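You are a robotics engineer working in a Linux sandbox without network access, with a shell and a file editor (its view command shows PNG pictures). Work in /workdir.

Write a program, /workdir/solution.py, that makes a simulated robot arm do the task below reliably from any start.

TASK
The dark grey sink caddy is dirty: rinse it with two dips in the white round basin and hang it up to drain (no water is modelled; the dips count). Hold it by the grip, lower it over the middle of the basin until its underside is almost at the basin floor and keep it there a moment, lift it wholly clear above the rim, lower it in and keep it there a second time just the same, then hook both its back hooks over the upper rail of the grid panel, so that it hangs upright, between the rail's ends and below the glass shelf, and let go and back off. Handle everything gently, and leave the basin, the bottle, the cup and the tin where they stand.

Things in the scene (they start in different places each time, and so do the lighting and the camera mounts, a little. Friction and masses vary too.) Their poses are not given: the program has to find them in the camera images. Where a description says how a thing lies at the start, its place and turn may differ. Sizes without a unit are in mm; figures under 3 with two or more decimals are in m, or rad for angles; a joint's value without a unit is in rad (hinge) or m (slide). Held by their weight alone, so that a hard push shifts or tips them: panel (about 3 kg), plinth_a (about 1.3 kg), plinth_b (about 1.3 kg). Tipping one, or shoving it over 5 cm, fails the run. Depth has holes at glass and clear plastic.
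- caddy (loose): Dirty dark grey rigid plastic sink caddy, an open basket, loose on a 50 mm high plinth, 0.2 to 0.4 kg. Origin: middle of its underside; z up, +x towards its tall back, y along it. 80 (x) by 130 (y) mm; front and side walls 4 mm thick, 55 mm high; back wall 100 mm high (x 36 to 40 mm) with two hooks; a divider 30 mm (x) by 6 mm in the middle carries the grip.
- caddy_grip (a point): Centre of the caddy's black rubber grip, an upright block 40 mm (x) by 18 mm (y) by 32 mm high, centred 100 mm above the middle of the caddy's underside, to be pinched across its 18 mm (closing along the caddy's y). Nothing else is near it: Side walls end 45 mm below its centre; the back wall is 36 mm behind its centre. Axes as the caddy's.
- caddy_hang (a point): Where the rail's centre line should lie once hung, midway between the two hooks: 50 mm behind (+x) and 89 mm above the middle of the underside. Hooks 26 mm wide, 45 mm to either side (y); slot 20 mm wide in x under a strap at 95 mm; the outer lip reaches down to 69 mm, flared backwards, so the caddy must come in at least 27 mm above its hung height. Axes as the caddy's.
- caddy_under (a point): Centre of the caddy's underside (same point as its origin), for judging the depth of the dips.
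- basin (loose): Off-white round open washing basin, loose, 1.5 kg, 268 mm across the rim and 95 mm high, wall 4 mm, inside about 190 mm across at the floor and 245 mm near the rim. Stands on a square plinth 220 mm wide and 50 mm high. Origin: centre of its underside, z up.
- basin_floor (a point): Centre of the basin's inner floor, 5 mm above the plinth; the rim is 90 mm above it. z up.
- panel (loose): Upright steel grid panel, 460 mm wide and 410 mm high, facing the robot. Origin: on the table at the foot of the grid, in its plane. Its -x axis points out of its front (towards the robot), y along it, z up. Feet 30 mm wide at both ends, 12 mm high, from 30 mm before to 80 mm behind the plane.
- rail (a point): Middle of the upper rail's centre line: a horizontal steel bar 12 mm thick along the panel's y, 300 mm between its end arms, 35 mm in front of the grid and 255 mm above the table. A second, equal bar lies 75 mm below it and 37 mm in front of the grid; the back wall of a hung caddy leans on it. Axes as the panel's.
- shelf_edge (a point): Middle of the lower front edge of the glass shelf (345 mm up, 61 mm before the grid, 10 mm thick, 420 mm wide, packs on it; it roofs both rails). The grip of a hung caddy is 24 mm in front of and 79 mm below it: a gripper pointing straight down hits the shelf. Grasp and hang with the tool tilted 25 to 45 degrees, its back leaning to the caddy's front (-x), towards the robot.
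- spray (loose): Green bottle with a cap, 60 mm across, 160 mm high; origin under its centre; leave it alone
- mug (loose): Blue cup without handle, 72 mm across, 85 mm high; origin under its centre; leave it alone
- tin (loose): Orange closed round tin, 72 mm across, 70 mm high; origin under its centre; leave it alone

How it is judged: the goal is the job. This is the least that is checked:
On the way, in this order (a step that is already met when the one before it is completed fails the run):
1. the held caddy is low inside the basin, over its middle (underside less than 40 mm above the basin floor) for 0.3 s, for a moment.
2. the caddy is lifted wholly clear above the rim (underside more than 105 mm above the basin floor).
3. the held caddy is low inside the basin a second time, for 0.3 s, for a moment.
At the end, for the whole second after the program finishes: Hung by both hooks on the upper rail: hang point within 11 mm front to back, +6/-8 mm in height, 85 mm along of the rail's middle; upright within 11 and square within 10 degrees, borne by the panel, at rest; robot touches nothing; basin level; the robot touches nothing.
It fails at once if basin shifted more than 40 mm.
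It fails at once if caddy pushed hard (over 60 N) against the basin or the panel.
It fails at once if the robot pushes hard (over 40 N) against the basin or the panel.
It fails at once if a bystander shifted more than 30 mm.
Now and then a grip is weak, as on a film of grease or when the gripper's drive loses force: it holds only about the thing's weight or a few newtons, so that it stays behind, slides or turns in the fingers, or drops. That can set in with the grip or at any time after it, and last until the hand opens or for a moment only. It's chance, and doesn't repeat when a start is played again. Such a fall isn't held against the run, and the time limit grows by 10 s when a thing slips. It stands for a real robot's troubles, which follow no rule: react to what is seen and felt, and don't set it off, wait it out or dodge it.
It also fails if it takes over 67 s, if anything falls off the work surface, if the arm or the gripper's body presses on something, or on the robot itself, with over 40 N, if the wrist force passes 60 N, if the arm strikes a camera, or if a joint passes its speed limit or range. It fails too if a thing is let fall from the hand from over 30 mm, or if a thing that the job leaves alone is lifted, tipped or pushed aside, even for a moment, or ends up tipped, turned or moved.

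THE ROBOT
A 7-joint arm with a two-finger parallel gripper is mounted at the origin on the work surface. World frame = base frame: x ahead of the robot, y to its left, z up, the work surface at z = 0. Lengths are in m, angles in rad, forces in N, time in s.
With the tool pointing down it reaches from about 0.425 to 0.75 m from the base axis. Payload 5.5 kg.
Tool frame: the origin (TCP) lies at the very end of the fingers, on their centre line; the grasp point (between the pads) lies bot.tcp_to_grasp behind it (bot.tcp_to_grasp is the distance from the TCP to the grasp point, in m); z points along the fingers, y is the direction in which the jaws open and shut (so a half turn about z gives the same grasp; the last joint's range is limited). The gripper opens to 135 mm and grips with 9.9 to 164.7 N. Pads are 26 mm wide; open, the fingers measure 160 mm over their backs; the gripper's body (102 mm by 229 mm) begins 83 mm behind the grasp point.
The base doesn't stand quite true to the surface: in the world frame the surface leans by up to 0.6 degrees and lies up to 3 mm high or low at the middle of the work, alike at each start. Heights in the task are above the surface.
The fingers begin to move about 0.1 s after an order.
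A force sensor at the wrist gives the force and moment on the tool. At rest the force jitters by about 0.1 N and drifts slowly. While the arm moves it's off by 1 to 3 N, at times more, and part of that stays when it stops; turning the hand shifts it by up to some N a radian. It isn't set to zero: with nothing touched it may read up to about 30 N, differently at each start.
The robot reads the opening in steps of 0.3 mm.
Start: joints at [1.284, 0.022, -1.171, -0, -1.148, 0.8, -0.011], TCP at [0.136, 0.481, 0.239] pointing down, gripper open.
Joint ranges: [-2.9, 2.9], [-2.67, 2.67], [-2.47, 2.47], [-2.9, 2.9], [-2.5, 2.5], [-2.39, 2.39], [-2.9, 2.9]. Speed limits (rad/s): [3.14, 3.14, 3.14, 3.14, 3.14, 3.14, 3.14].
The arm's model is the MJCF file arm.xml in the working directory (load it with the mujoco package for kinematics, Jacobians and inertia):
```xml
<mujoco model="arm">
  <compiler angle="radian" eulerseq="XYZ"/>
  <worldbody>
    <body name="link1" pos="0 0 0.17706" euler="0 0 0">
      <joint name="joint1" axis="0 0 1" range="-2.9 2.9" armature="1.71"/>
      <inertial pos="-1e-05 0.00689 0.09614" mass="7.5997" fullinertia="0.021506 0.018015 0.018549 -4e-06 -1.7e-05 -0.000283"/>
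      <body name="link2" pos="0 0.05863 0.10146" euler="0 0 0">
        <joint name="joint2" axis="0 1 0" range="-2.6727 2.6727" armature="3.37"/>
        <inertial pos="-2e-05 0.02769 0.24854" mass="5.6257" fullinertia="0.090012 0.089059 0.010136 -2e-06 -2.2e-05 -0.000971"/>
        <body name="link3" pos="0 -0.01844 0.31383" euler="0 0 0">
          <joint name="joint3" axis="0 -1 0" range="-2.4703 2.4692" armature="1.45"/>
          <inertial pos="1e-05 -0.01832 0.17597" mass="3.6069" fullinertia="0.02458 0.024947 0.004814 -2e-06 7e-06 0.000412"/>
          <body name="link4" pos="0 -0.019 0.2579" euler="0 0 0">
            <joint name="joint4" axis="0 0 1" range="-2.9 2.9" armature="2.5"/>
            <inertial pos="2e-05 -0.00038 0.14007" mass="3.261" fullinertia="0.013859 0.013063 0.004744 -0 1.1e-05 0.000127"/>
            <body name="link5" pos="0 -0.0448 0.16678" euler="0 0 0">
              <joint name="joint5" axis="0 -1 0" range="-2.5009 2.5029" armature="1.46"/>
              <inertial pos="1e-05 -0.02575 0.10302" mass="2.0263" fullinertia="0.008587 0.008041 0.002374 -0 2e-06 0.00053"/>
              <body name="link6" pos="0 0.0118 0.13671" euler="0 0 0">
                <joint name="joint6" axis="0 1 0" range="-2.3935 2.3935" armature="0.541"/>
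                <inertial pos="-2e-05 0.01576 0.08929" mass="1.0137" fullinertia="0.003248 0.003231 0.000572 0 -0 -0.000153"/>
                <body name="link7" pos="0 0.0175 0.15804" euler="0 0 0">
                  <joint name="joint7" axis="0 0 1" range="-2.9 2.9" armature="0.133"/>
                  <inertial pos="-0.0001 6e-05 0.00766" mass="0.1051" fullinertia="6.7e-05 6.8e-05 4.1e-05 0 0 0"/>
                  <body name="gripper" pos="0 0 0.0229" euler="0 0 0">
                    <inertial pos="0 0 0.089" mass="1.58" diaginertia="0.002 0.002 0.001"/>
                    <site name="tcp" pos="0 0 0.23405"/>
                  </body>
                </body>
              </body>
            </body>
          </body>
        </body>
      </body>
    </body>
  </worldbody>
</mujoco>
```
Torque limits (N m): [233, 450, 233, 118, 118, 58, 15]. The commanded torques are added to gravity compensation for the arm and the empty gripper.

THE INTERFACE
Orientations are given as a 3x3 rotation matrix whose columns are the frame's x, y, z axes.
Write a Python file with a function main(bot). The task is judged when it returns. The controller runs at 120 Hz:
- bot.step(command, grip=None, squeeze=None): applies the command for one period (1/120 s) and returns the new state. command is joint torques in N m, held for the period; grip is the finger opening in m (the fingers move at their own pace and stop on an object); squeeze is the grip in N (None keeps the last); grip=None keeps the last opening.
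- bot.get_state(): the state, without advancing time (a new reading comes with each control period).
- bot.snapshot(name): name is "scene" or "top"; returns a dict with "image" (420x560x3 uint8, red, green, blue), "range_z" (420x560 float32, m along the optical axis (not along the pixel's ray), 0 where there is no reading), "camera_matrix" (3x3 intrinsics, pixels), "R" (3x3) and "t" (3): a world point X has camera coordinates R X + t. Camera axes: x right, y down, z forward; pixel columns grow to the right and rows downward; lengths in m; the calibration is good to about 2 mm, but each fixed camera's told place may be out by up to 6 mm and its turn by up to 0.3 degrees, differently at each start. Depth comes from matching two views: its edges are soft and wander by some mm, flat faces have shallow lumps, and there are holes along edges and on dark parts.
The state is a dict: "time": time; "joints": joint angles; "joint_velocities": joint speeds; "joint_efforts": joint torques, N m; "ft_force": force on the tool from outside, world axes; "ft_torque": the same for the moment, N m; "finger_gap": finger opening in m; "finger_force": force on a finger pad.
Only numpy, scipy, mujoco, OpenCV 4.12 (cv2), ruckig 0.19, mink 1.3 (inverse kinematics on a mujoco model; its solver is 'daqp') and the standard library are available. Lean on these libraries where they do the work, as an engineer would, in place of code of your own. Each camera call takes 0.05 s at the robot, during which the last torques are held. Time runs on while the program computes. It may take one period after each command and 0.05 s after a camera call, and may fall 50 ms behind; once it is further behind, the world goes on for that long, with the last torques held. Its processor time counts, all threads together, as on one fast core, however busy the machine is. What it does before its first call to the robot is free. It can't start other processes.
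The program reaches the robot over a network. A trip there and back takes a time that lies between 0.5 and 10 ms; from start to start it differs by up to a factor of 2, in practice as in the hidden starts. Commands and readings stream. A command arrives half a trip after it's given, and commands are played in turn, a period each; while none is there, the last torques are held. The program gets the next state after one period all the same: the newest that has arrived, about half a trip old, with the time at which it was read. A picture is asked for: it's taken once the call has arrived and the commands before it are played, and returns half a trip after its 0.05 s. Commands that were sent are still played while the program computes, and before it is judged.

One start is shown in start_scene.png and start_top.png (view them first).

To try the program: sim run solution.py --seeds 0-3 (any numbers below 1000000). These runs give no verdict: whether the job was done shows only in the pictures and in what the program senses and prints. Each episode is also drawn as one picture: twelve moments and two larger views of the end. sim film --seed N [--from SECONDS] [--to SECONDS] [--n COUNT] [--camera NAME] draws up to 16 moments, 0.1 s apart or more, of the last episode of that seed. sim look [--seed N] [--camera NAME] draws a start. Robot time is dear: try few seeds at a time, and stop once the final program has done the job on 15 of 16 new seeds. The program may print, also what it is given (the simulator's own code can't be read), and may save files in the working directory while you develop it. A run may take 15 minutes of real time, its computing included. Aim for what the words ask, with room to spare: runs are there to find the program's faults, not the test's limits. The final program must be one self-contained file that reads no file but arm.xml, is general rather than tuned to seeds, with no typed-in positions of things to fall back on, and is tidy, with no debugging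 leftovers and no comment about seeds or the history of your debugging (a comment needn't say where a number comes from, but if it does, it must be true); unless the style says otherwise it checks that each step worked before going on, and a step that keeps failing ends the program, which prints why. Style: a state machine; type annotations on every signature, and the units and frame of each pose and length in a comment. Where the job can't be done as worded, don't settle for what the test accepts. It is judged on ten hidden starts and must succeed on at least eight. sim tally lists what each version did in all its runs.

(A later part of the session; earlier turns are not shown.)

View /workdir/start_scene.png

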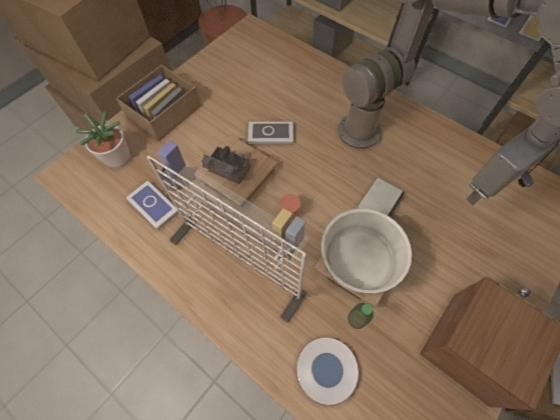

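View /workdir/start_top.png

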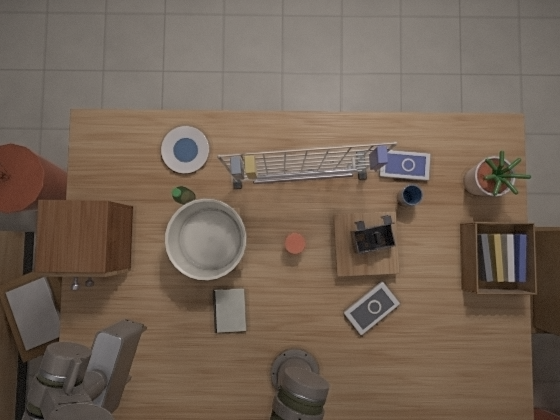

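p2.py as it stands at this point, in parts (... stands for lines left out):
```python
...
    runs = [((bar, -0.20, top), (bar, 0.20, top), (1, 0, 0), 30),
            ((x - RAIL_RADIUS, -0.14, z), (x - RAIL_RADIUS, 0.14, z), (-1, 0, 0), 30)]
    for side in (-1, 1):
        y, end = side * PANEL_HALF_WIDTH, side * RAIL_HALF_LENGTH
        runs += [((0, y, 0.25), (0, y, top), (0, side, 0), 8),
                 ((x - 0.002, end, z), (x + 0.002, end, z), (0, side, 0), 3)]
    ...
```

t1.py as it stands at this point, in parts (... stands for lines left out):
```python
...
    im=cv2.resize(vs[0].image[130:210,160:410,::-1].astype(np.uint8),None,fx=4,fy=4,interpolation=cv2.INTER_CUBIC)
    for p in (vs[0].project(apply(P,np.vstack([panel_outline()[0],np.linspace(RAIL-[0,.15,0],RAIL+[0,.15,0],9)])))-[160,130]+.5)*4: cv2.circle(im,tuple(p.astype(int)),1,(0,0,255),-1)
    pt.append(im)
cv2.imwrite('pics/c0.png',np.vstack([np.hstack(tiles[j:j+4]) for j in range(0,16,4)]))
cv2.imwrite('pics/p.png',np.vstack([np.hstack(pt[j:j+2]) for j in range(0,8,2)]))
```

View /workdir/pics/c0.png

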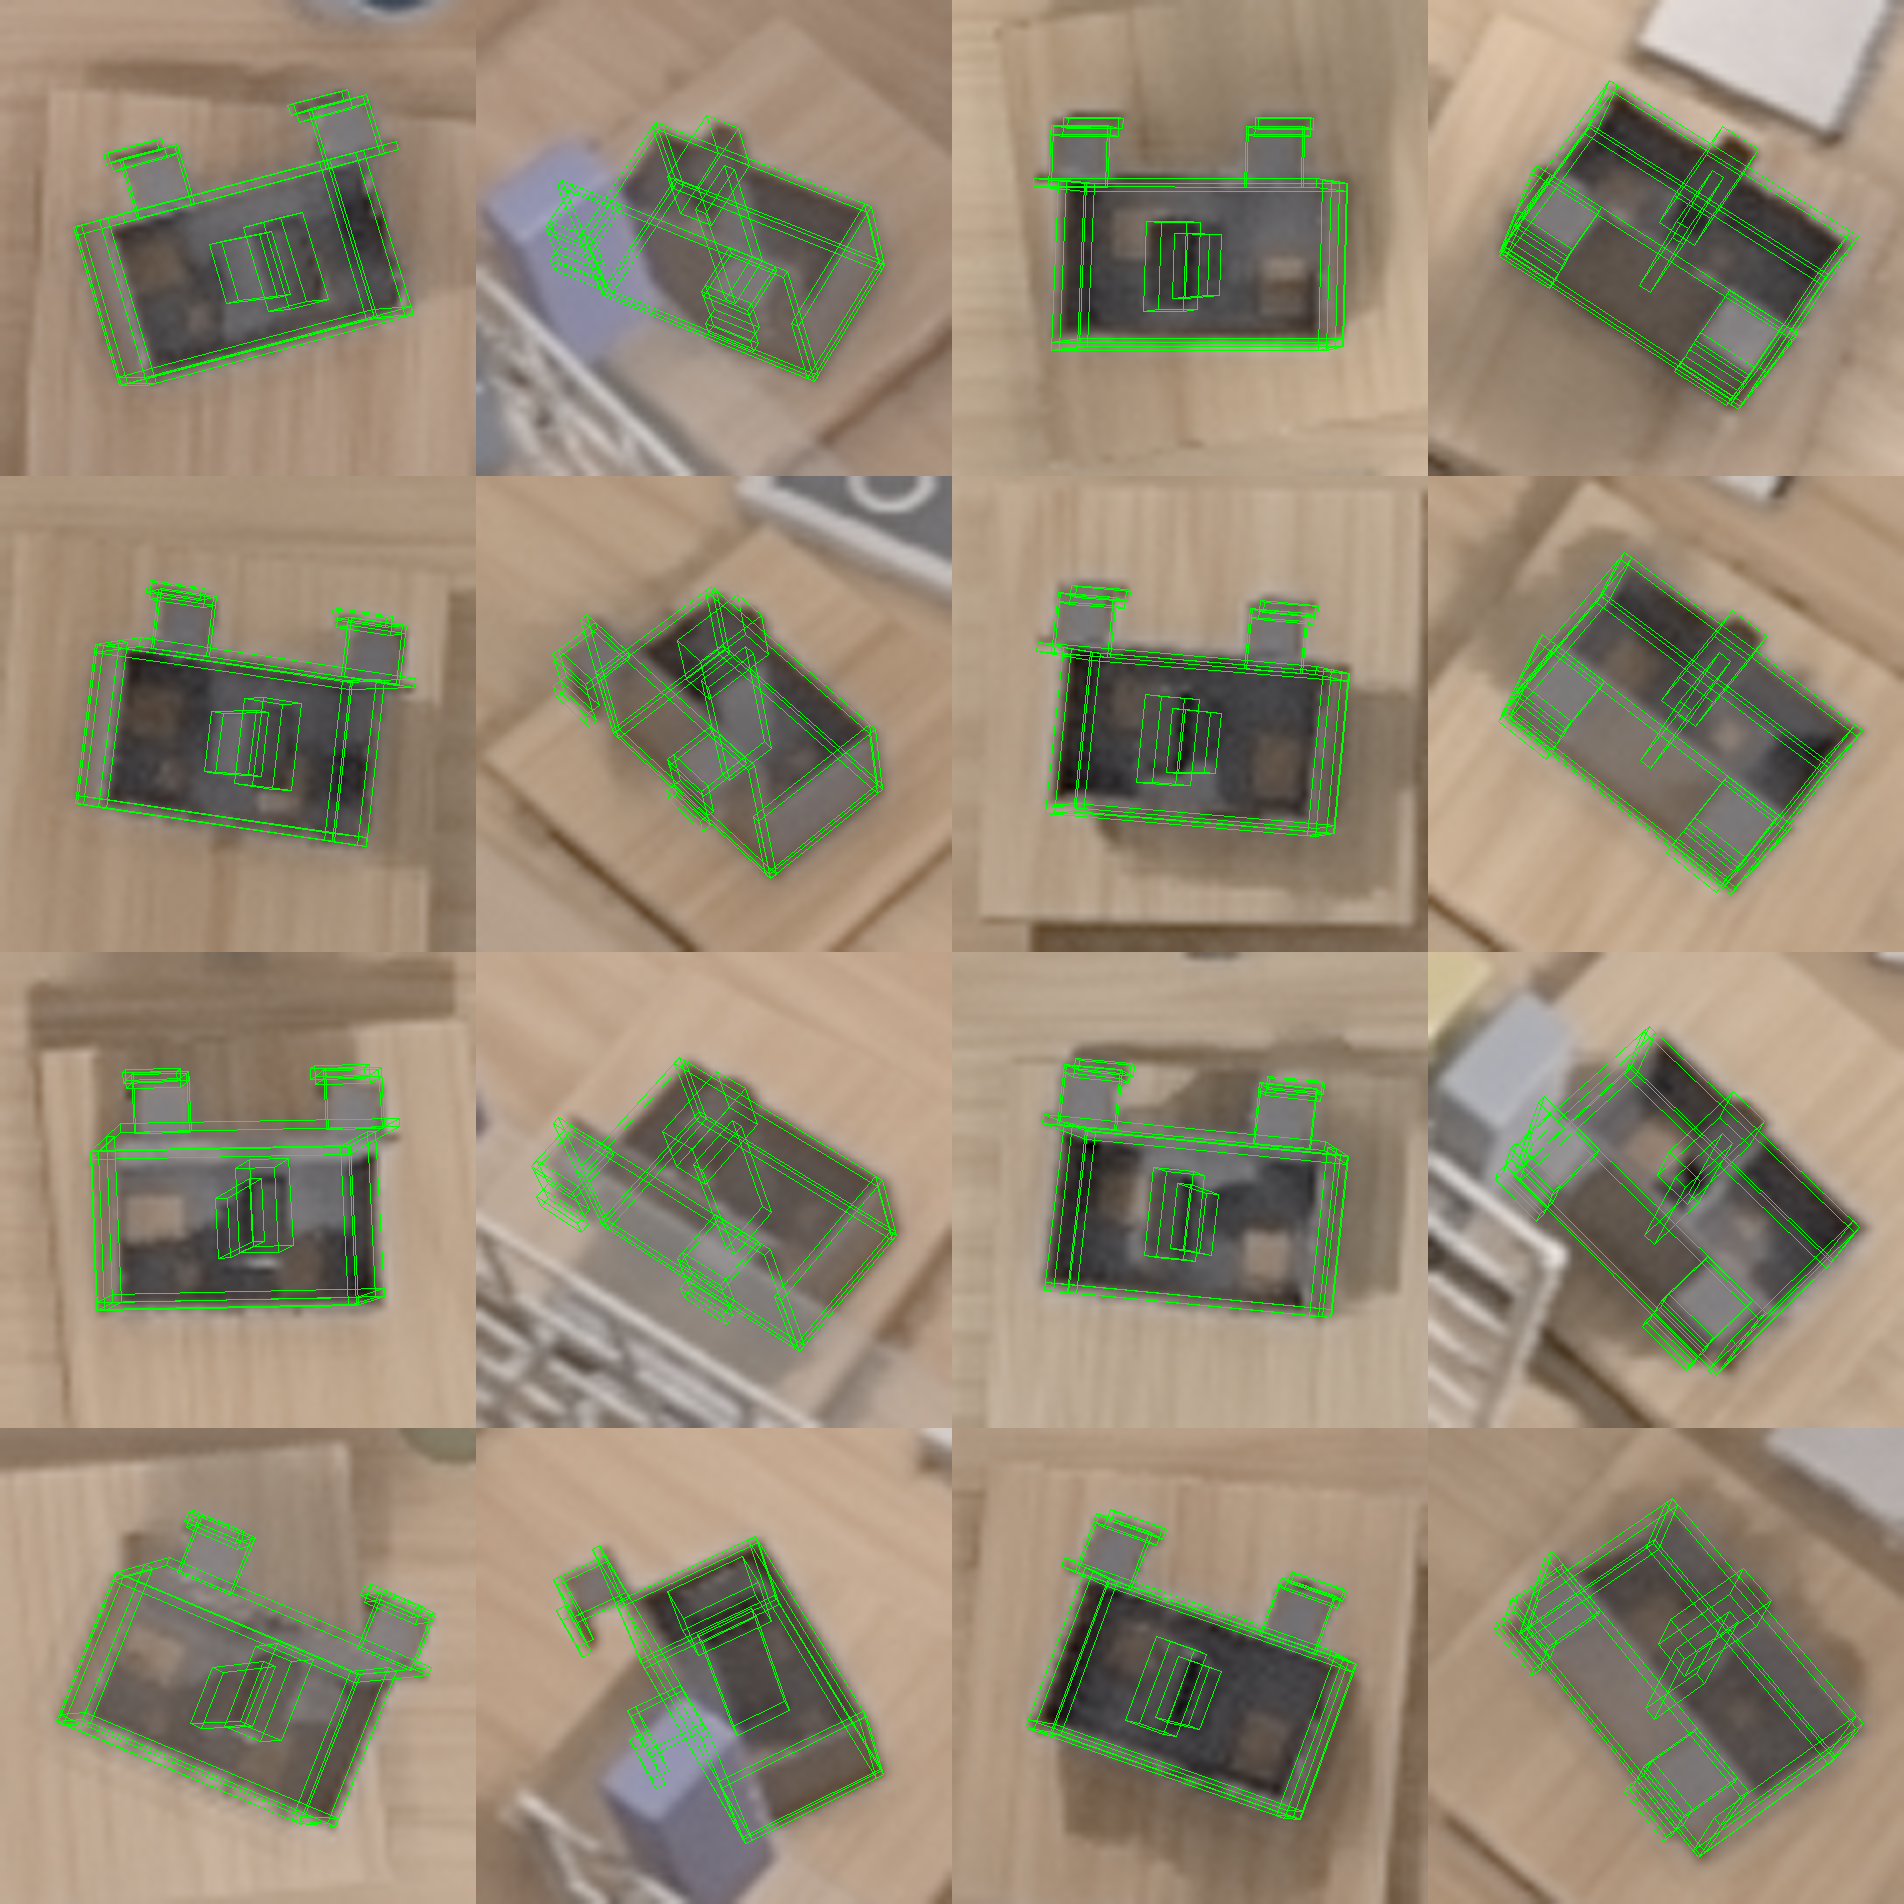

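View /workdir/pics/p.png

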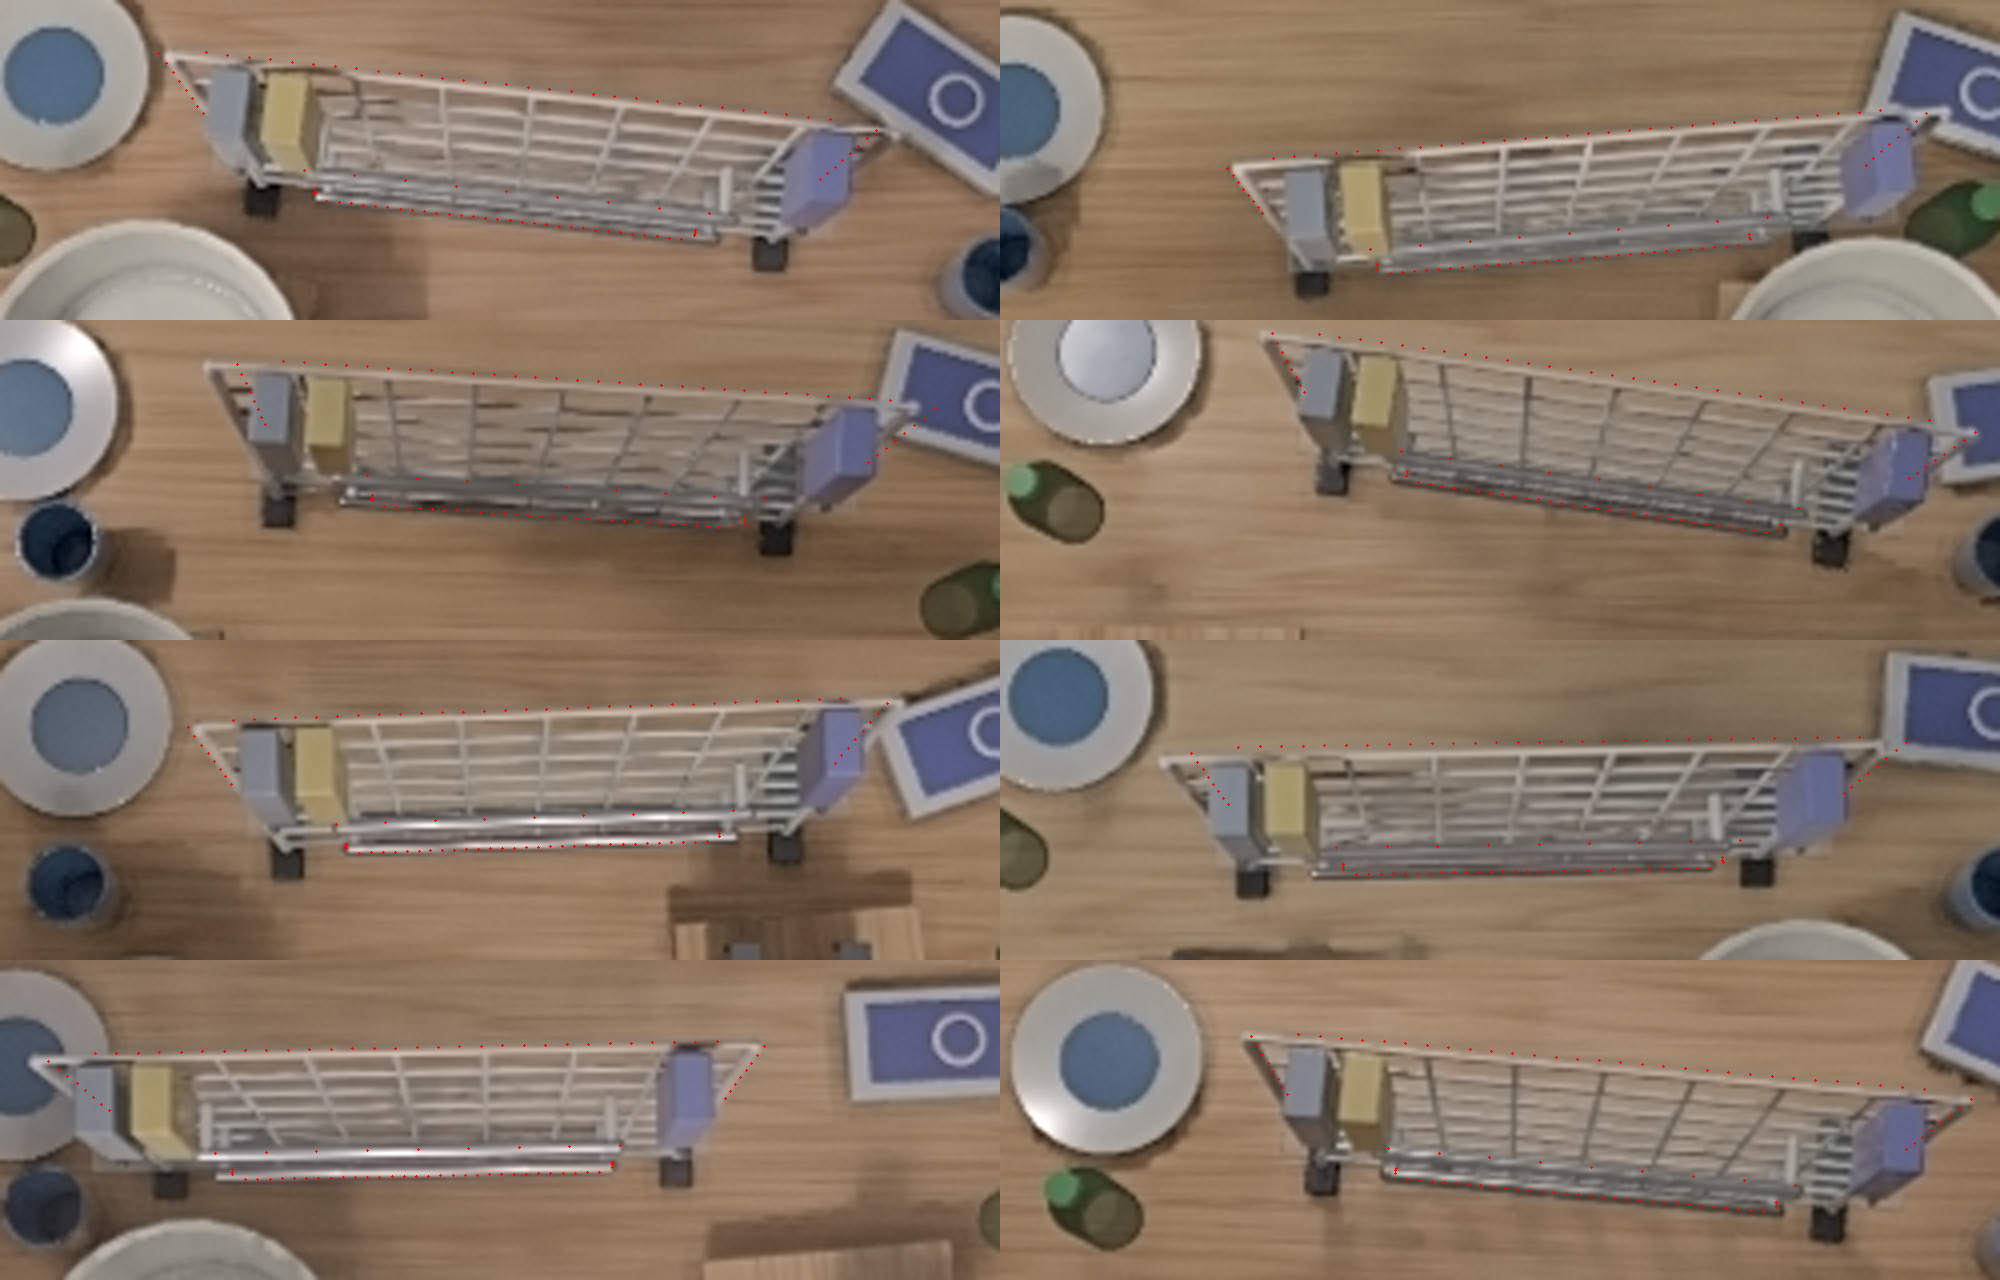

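```bash
cd /workdir; sed -i 's/y, end = side \* PANEL_HALF_WIDTH, side \* RAIL_HALF_LENGTH/y, end = side * (PANEL_HALF_WIDTH + bar), side * (RAIL_HALF_LENGTH + RAIL_RADIUS)/' p2.py
cat > p3.py <<'E'
# ---------------------------------------------------------------------------- the arm

PERIOD = 1.0 / 120.0  # s


@dataclass(frozen=True)
class Pace:
    """Limits of a straight move of the hand."""
    speed: float         # m/s
    acceleration: float  # m/s^2


FREE, CARRY, NEAR, FEEL = Pace(0.40, 1.2), Pace(0.30, 0.8), Pace(0.10, 0.5), Pace(0.012, 0.3)


class Arm:
    """Torque control of the arm along smooth paths, and its senses."""

    BANDWIDTH = np.array([20.0, 20.0, 20.0, 20.0, 20.0, 24.0, 28.0])  # rad/s
    TORQUE_LIMITS = np.array([233.0, 450.0, 233.0, 118.0, 118.0, 58.0, 15.0])  # N m
    TURN_RADIUS = 0.25  # m of path that one rad of turning counts as

    def __init__(self, bot: Any) -> None:
        self.bot = bot
        self.model = mujoco.MjModel.from_xml_path("arm.xml")
        self.data = mujoco.MjData(self.model)
        self.config = mink.Configuration(self.model)
        self.hand_task = mink.FrameTask("tcp", "site", position_cost=1.0, orientation_cost=0.5)
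        self.posture_task = mink.PostureTask(self.model, cost=[0, 0, 0, 0, 0, 0.02, 0], gain=0.01)
        self.limits = [mink.ConfigurationLimit(self.model, min_distance_from_limits=0.08)]
        self.tcp_in_hand = pose((0.0, 0.0, bot.tcp_to_grasp))
        self.table = np.eye(4)  # table frame in the world frame

        self.state = bot.get_state()
        self.home = np.array(self.state["joints"])
        self.posture_task.set_target(self.home)
        self.target = self.home.copy()      # rad
        self.target_speed = np.zeros(7)     # rad/s
        self.history = deque([(self.target, self.target_speed)] * 3, maxlen=3)
        self.integral = np.zeros(7)         # rad s
        self.opening: float | None = None   # m
        self.squeeze: float | None = None   # N
        self.forces = deque([np.array(self.state["ft_force"])], maxlen=5)
        self.last_step = time.process_time()

    @property
    def now(self) -> float:
        """Time of the newest reading (s)."""
        return float(self.state["time"])

    @property
    def gap(self) -> float:
        """Opening of the fingers (m)."""
        return float(self.state["finger_gap"])

    @property
    def force(self) -> Array:
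        """Smoothed force on the tool (N, world axes), offset included."""
        return np.mean(self.forces, axis=0)

    def hand_at(self, joints: Array) -> Array:
        """Pose of the hand for joint angles (rad)."""
        self.config.update(joints)
        tcp = self.config.get_transform_frame_to_world("tcp", "site").as_matrix()
        return inv(self.table) @ tcp @ inv(self.tcp_in_hand)

    @property
    def hand(self) -> Array:
        """Measured pose of the hand."""
        return self.hand_at(np.array(self.state["joints"]))

    def _towards(self, joints: Array, hand: Array) -> Array:
        """One step of inverse kinematics from joint angles (rad) towards a hand pose."""
        self.config.update(joints)
        self.hand_task.set_target(mink.SE3.from_matrix(self.table @ hand @ self.tcp_in_hand))
        return joints + mink.solve_ik(self.config, [self.hand_task, self.posture_task], 1.0, "daqp",
                                      damping=1e-6, limits=self.limits)

    def solve(self, hand: Array) -> Array | None:
        """Joint angles (rad) for a hand pose, in the arm's usual posture; None if out of reach."""
        joints = self.home.copy()
        joints[0] = np.arctan2(hand[1, 3], hand[0, 3])
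        start = self.hand_at(joints)
        for share in np.minimum(np.linspace(0.1, 1.5, 15), 1.0):
            joints = self._towards(joints, self._between(start, hand, share))
            self.tick()
        error = inv(self.hand_at(joints)) @ hand
        reached = np.linalg.norm(error[:3, 3]) < 0.001 and np.linalg.norm(rotvec_of(error)) < 0.01
        return joints if reached else None

    @staticmethod
    def _between(start: Array, goal: Array, share: float) -> Array:
        """The pose a share of the way from start to goal."""
        result = start @ twist_pose(np.r_[0.0, 0.0, 0.0, share * rotvec_of(inv(start) @ goal)])
        result[:3, 3] += share * (goal[:3, 3] - start[:3, 3])
        return result

    def step(self, target: Array | None = None) -> None:
        """One control period that follows the joint target (rad); None holds the last one."""
        target = self.target if target is None else target
        speed = (target - self.target) / PERIOD
        if np.abs(speed).max() > 2.5:
            raise Failure("the path asks for too fast a joint motion")
        acceleration = np.clip((speed - self.target_speed) / PERIOD, -15.0, 15.0)
        self.target, self.target_speed = target, speed

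        # Readings are old, so they are compared with an equally old target.
        self.history.append((target, speed))
        error = self.history[0][0] - self.state["joints"]
        speed_error = self.history[0][1] - self.state["joint_velocities"]
        self.integral = np.clip(self.integral + error * PERIOD, -0.004, 0.004)
        rate = self.BANDWIDTH
        self.data.qpos[:], self.data.qvel[:] = target, 0.0
        mujoco.mj_forward(self.model, self.data)
        gravity = self.data.qfrc_bias.copy()
        self.data.qvel[:] = speed
        self.data.qacc[:] = acceleration + rate ** 2 * (error + 4.0 * self.integral) + 1.6 * rate * speed_error
        mujoco.mj_inverse(self.model, self.data)
        torque = np.clip(self.data.qfrc_inverse - gravity, -0.5 * self.TORQUE_LIMITS, 0.5 * self.TORQUE_LIMITS)

        self.state = self.bot.step(torque, grip=self.opening, squeeze=self.squeeze)
        self.forces.append(np.array(self.state["ft_force"]))
        self.last_step = time.process_time()

    def tick(self) -> None:
        """Hold still for a period if a computation has used most of one."""
        if time.process_time() - self.last_step > 0.6 * PERIOD:
            self.step()

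    def wait(self, duration: float, until: Callable[[], bool] = lambda: False) -> bool:
        """Hold still for a duration (s); True if `until` ended it early."""
        end = self.now + duration
        while self.now < end:
            self.step()
            if until():
                return True
        return False

    def swing(self, joints: Array) -> None:
        """Move to joint angles (rad) on a straight line in joint space."""
        plan = ruckig.InputParameter(7)
        plan.current_position, plan.target_position = self.target.tolist(), joints.tolist()
        plan.max_velocity, plan.max_acceleration, plan.max_jerk = [1.2] * 7, [2.5] * 7, [15.0] * 7
        plan.synchronization = ruckig.Synchronization.Phase
        generator, output = ruckig.Ruckig(7, PERIOD), ruckig.OutputParameter(7)
        while generator.update(plan, output) == ruckig.Result.Working:
            self.step(np.array(output.new_position))
            output.pass_to_input(plan)

    def move(self, goal: Array, pace: Pace, until: Callable[[], bool] = lambda: False) -> bool:
        """Move the hand straight to a pose; brakes and returns True once `until` holds."""
        start = self.hand_at(self.target)
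        length = max(np.linalg.norm(goal[:3, 3] - start[:3, 3]), 1e-4,
                     self.TURN_RADIUS * np.linalg.norm(rotvec_of(inv(start) @ goal)))
        plan = ruckig.InputParameter(1)
        plan.current_position, plan.target_position = [0.0], [length]
        plan.max_velocity, plan.max_acceleration = [pace.speed], [pace.acceleration]
        plan.max_jerk = [10.0 * pace.acceleration]
        generator, output = ruckig.Ruckig(1, PERIOD), ruckig.OutputParameter(1)
        stopped, working = False, True
        while working:
            working = generator.update(plan, output) == ruckig.Result.Working
            output.pass_to_input(plan)
            self.step(self._towards(self.target, self._between(start, goal, output.new_position[0] / length)))
            if not stopped and until():
                stopped = True
                plan.control_interface = ruckig.ControlInterface.Velocity
                plan.max_acceleration, plan.max_jerk = [2.0], [40.0]
        if not stopped and np.linalg.norm(self.hand_at(self.target)[:3, 3] - goal[:3, 3]) > 0.003:
            raise Failure("a pose is out of the arm's reach")
        return stopped

    def snapshots(self, camera: str, count: int) -> list[dict[str, Any]]:
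        """Pictures taken while the arm holds still."""
        shots = []
        for _ in range(count):
            shots.append(self.bot.snapshot(camera))
            self.step()
            self.step()
        return shots


E
cat > p4.py <<'E'
TILT=np.radians(35)
def main(bot):
    F=CaddyFinder();arm=Arm(bot);arm.wait(.05)
    vs=[View(arm.snapshots(c,3),np.eye(4)) for c in('top','scene')]
    told=[v.pose.copy() for v in vs]
    arm.table=level_views(vs);arm.tick()
    b=[]
    for v in vs: b.append(find_basin(v));arm.tick()
    for v,c in zip(vs,b): v.pose[:2,3]+=np.mean(b,0)-c
    corr=[v.pose@inv(t) for v,t in zip(vs,told)];basin=np.mean(b,0)
    P=find_panel(vs[0],arm.tick)
    s=F.search(vs,arm.hand,arm.tick)
    s=F.refine(vs,pose((*s.pose[:2,3],.05),yaw_of(s.pose)),arm.hand,arm.tick,np.eye(6)[:,[0,1,5]])
    G=pose(GRIP,0,np.pi-TILT);C=s.pose
    def look(tag):
        arm.wait(.15);sh=[arm.snapshots(c,2) for c in('top','scene')]
        vs=[View(x,k) for x,k in zip(sh,corr)];h=arm.hand
        r=F.refine(vs,h@inv(G),h,arm.tick);D=inv(h@inv(G)@pose(GRIP))@r.pose@pose(GRIP)
        print(round(arm.now,2),tag,(D[:3,3]*1e3).round(1),np.degrees(rotvec_of(D)).round(1),round(r.support,2),r.pixels,arm.gap,arm.state['finger_force'],arm.force.round(2))
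        KEEP.append((tag,sh,corr,h,r.pose))
    arm.opening=.06;arm.squeeze=60
    arm.swing(arm.solve(pose((0,0,.03))@C@G@pose((0,0,-.09))));mark('pre')
    arm.move(C@G@pose((0,0,-.05)),FREE);arm.move(C@G,NEAR);arm.wait(.2);mark('close')
    arm.opening=0;arm.wait(1.0);look('closed')
    arm.move(pose((0,0,.02))@C@G,NEAR);look('lift')
    arm.move(pose((0,0,.13))@C@G,CARRY);mark('up')
    yaw=yaw_of(P)
    B=lambda z:pose((*basin,z),yaw)@G
    arm.move(B(.18),CARRY);look('over')
    for k in range(2):
        arm.move(B(.068),Pace(.15,.5));look('dip');arm.move(B(.18),CARRY)
    look('out')
    H=lambda x,z:P@pose(RAIL-HANG+[x,0,z])@G
    arm.move(H(-.07,.036),CARRY);look('front')
    arm.move(H(-.010,.036),NEAR);look('near');mark('feel');f0=arm.force
    print(arm.move(H(.014,.036),FEEL,lambda:(f0-arm.force)@P[:3,0]>3.5));mark('touch')
    x=(inv(P)@arm.hand@inv(G))[0,3]-(RAIL-HANG)[0];print('x',x)
    arm.wait(.3);arm.move(H(x-.005,.036),NEAR);mark('down');arm.move(H(x-.005,.010),NEAR);arm.wait(.2);f0=arm.force;mark('feel')
    print(arm.move(H(x-.005,-.010),FEEL,lambda:(arm.force-f0)[2]>4));mark('seat')
    print('z',(inv(P)@arm.hand@inv(G))[2,3]-(RAIL-HANG)[2]);arm.wait(.3)
    arm.opening=.06;arm.wait(.8);mark('open');arm.move(arm.hand@pose((0,0,-.1)),CARRY);arm.wait(.2)
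    KEEP.append(('end',[arm.snapshots(c,2) for c in('top','scene')],corr,arm.hand,P@pose(RAIL-HANG)))
E
cat > wrap.py <<'E'

import pickle
KEEP=[];LOG=[];MARKS=[];_main=main;_arm=[None]
def mark(t): MARKS.append((t,LOG[-1][0]))
_step=Arm.step
def _s(self,target=None):
    _step(self,target);s=self.state;_arm[0]=self
    LOG.append(np.r_[s['time'],s['joints'],self.target,s['ft_force'],s['ft_torque'],s['finger_gap'],s['finger_force'],s['joint_velocities'],s['joint_efforts']])
Arm.step=_s
def main(bot):
    try: _main(bot)
    finally:
        fn='data/r%d.pkl'%(time.time_ns()%10**12);print(fn)
        pickle.dump((np.array(LOG),MARKS,KEEP),open(fn,'wb'))
E
cat p1.py p2.py p3.py p4.py wrap.py > dev.py; time sim run dev.py --seeds 0
```

```text
seed 0: ran (27.97 s, 0.12 s of it while the program computed)
  peaks (forces smoothed over 0.04 s; joint_speed as a share of its limit): {'wrist_N': 5.08, 'joint_speed': 0.5}
  printed:
    6.61 closed [2.2 1.  4.7] [ 0.4  4.  -1.8] 0.9 1077 0.017506999999999998 59.9851530790329 [ 6.43  0.1  -5.93]
    7.59 lift [2.  1.5 4. ] [-0.3  2.  -1.1] 0.89 1152 0.017506999999999998 59.98249590396881 [ 6.3   0.08 -5.82]
    11.53 over [ 1.2 -0.1  3.2] [-0.4  1.1  1.9] 0.86 1502 0.017506999999999998 59.983622431755066 [ 6.55 -2.   -6.05]
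    13.15 dip [-0.2  0.9  3.5] [-0.7  1.7  1.4] 0.9 1241 0.017506999999999998 59.984784722328186 [ 6.77 -1.72 -5.59]
    15.64 dip [0.1 1.5 3.8] [-0.8  2.2  1.4] 0.88 1220 0.017506999999999998 59.98485624790192 [ 6.24 -2.1  -5.38]
    16.99 out [1.  0.4 4. ] [-0.4  1.3  1.8] 0.87 1491 0.017506999999999998 59.9850207567215 [ 6.54 -1.9  -5.91]
    18.89 front [2.3 0.7 3.4] [-0.1  2.7 -1.7] 0.88 1369 0.017506999999999998 59.98392105102539 [ 6.65 -2.12 -5.53]
    20.27 near [5.6 0.5 4.2] [-2.6  5.8  0.7] 0.88 443 0.017506999999999998 59.98477399349213 [ 6.48 -1.73 -5.4 ]
    True
    x -0.0018778639124365643
    True
    z -0.0035768367721897565
    data/r500621464982.pkl
seed 0 drawn, picture: /workdir/pics/film_9_0.png
1 run

real	0m35.141s
user	0m0.027s
sys	0m0.005s
```

View /workdir/pics/film_9_0.png

```bash
cd /workdir; cat > plot.py <<'E'
import sys
exec(open('p1.py').read()+open('p2.py').read()+open('draw.py').read())
import pickle
L,M,K=pickle.load(open(sys.argv[1],'rb'))
t0,t1=(float(sys.argv[2]),float(sys.argv[3])) if len(sys.argv)>2 else (0,L[-1,0])
L=L[(L[:,0]>=t0)&(L[:,0]<=t1)]
m=mujoco.MjModel.from_xml_path('arm.xml');d=mujoco.MjData(m)
def fk(q): d.qpos[:]=q;mujoco.mj_kinematics(m,d);return d.site_xpos[0].copy()
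X=np.array([fk(q) for q in L[:,1:8]]);Xt=np.array([fk(q) for q in L[:,8:15]])
E=np.zeros_like(X);E[3:]=(X[3:]-Xt[1:-2])*1e3
pan=[('xyz',X),('err mm',E),('q',L[:,1:8]),('F',L[:,15:18]-L[0,15:18]),('T',L[:,18:21]-L[0,18:21]),('gap mm, fforce',np.c_[np.minimum(L[:,21]*1e3,70),L[:,22]])]
cols=[(0,0,255),(0,160,0),(255,0,0),(0,150,200),(200,0,200),(150,150,0),(0,0,0)]
W,H=1800,230;out=[]
for n,Y in pan:
    im=np.full((H,W,3),255,np.uint8);lo,hi=Y.min(),Y.max()+1e-9
    px=lambda t:(60+(t-t0)/(t1-t0)*(W-70))
    py=lambda y:H-10-(y-lo)/(hi-lo)*(H-20)
    for y in np.linspace(lo,hi,6): cv2.line(im,(60,int(py(y))),(W,int(py(y))),(225,)*3);cv2.putText(im,'%.3g'%y,(0,int(py(y))+4),0,.4,0)
    for t in np.linspace(t0,t1,15): cv2.putText(im,'%.1f'%t,(int(px(t)),H-2),0,.4,0)
    for k,t in M: cv2.line(im,(int(px(t)),0),(int(px(t)),H),(190,)*3);cv2.putText(im,k,(int(px(t)),25),0,.4,0)
    for j in range(Y.shape[1]): cv2.polylines(im,[np.c_[px(L[:,0]),py(Y[:,j])].astype(np.int32)],False,cols[j])
    cv2.putText(im,n,(70,12),0,.5,0);out.append(im)
cv2.imwrite('pics/plot.png',np.vstack(out))
tl=[tile(View(s,c),T,half=36,z=5) for tag,sh,corr,h,T in K for s,c in zip(sh,corr)]
if tl:
    tl+=[tl[0]*0]*(-len(tl)%6)
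    cv2.imwrite('pics/c0.png',np.vstack([np.hstack(tl[j:j+6]) for j in range(0,len(tl),6)]))
E
python plot.py data/r500621464982.pkl
```

View /workdir/pics/plot.png

View /workdir/pics/c0.png

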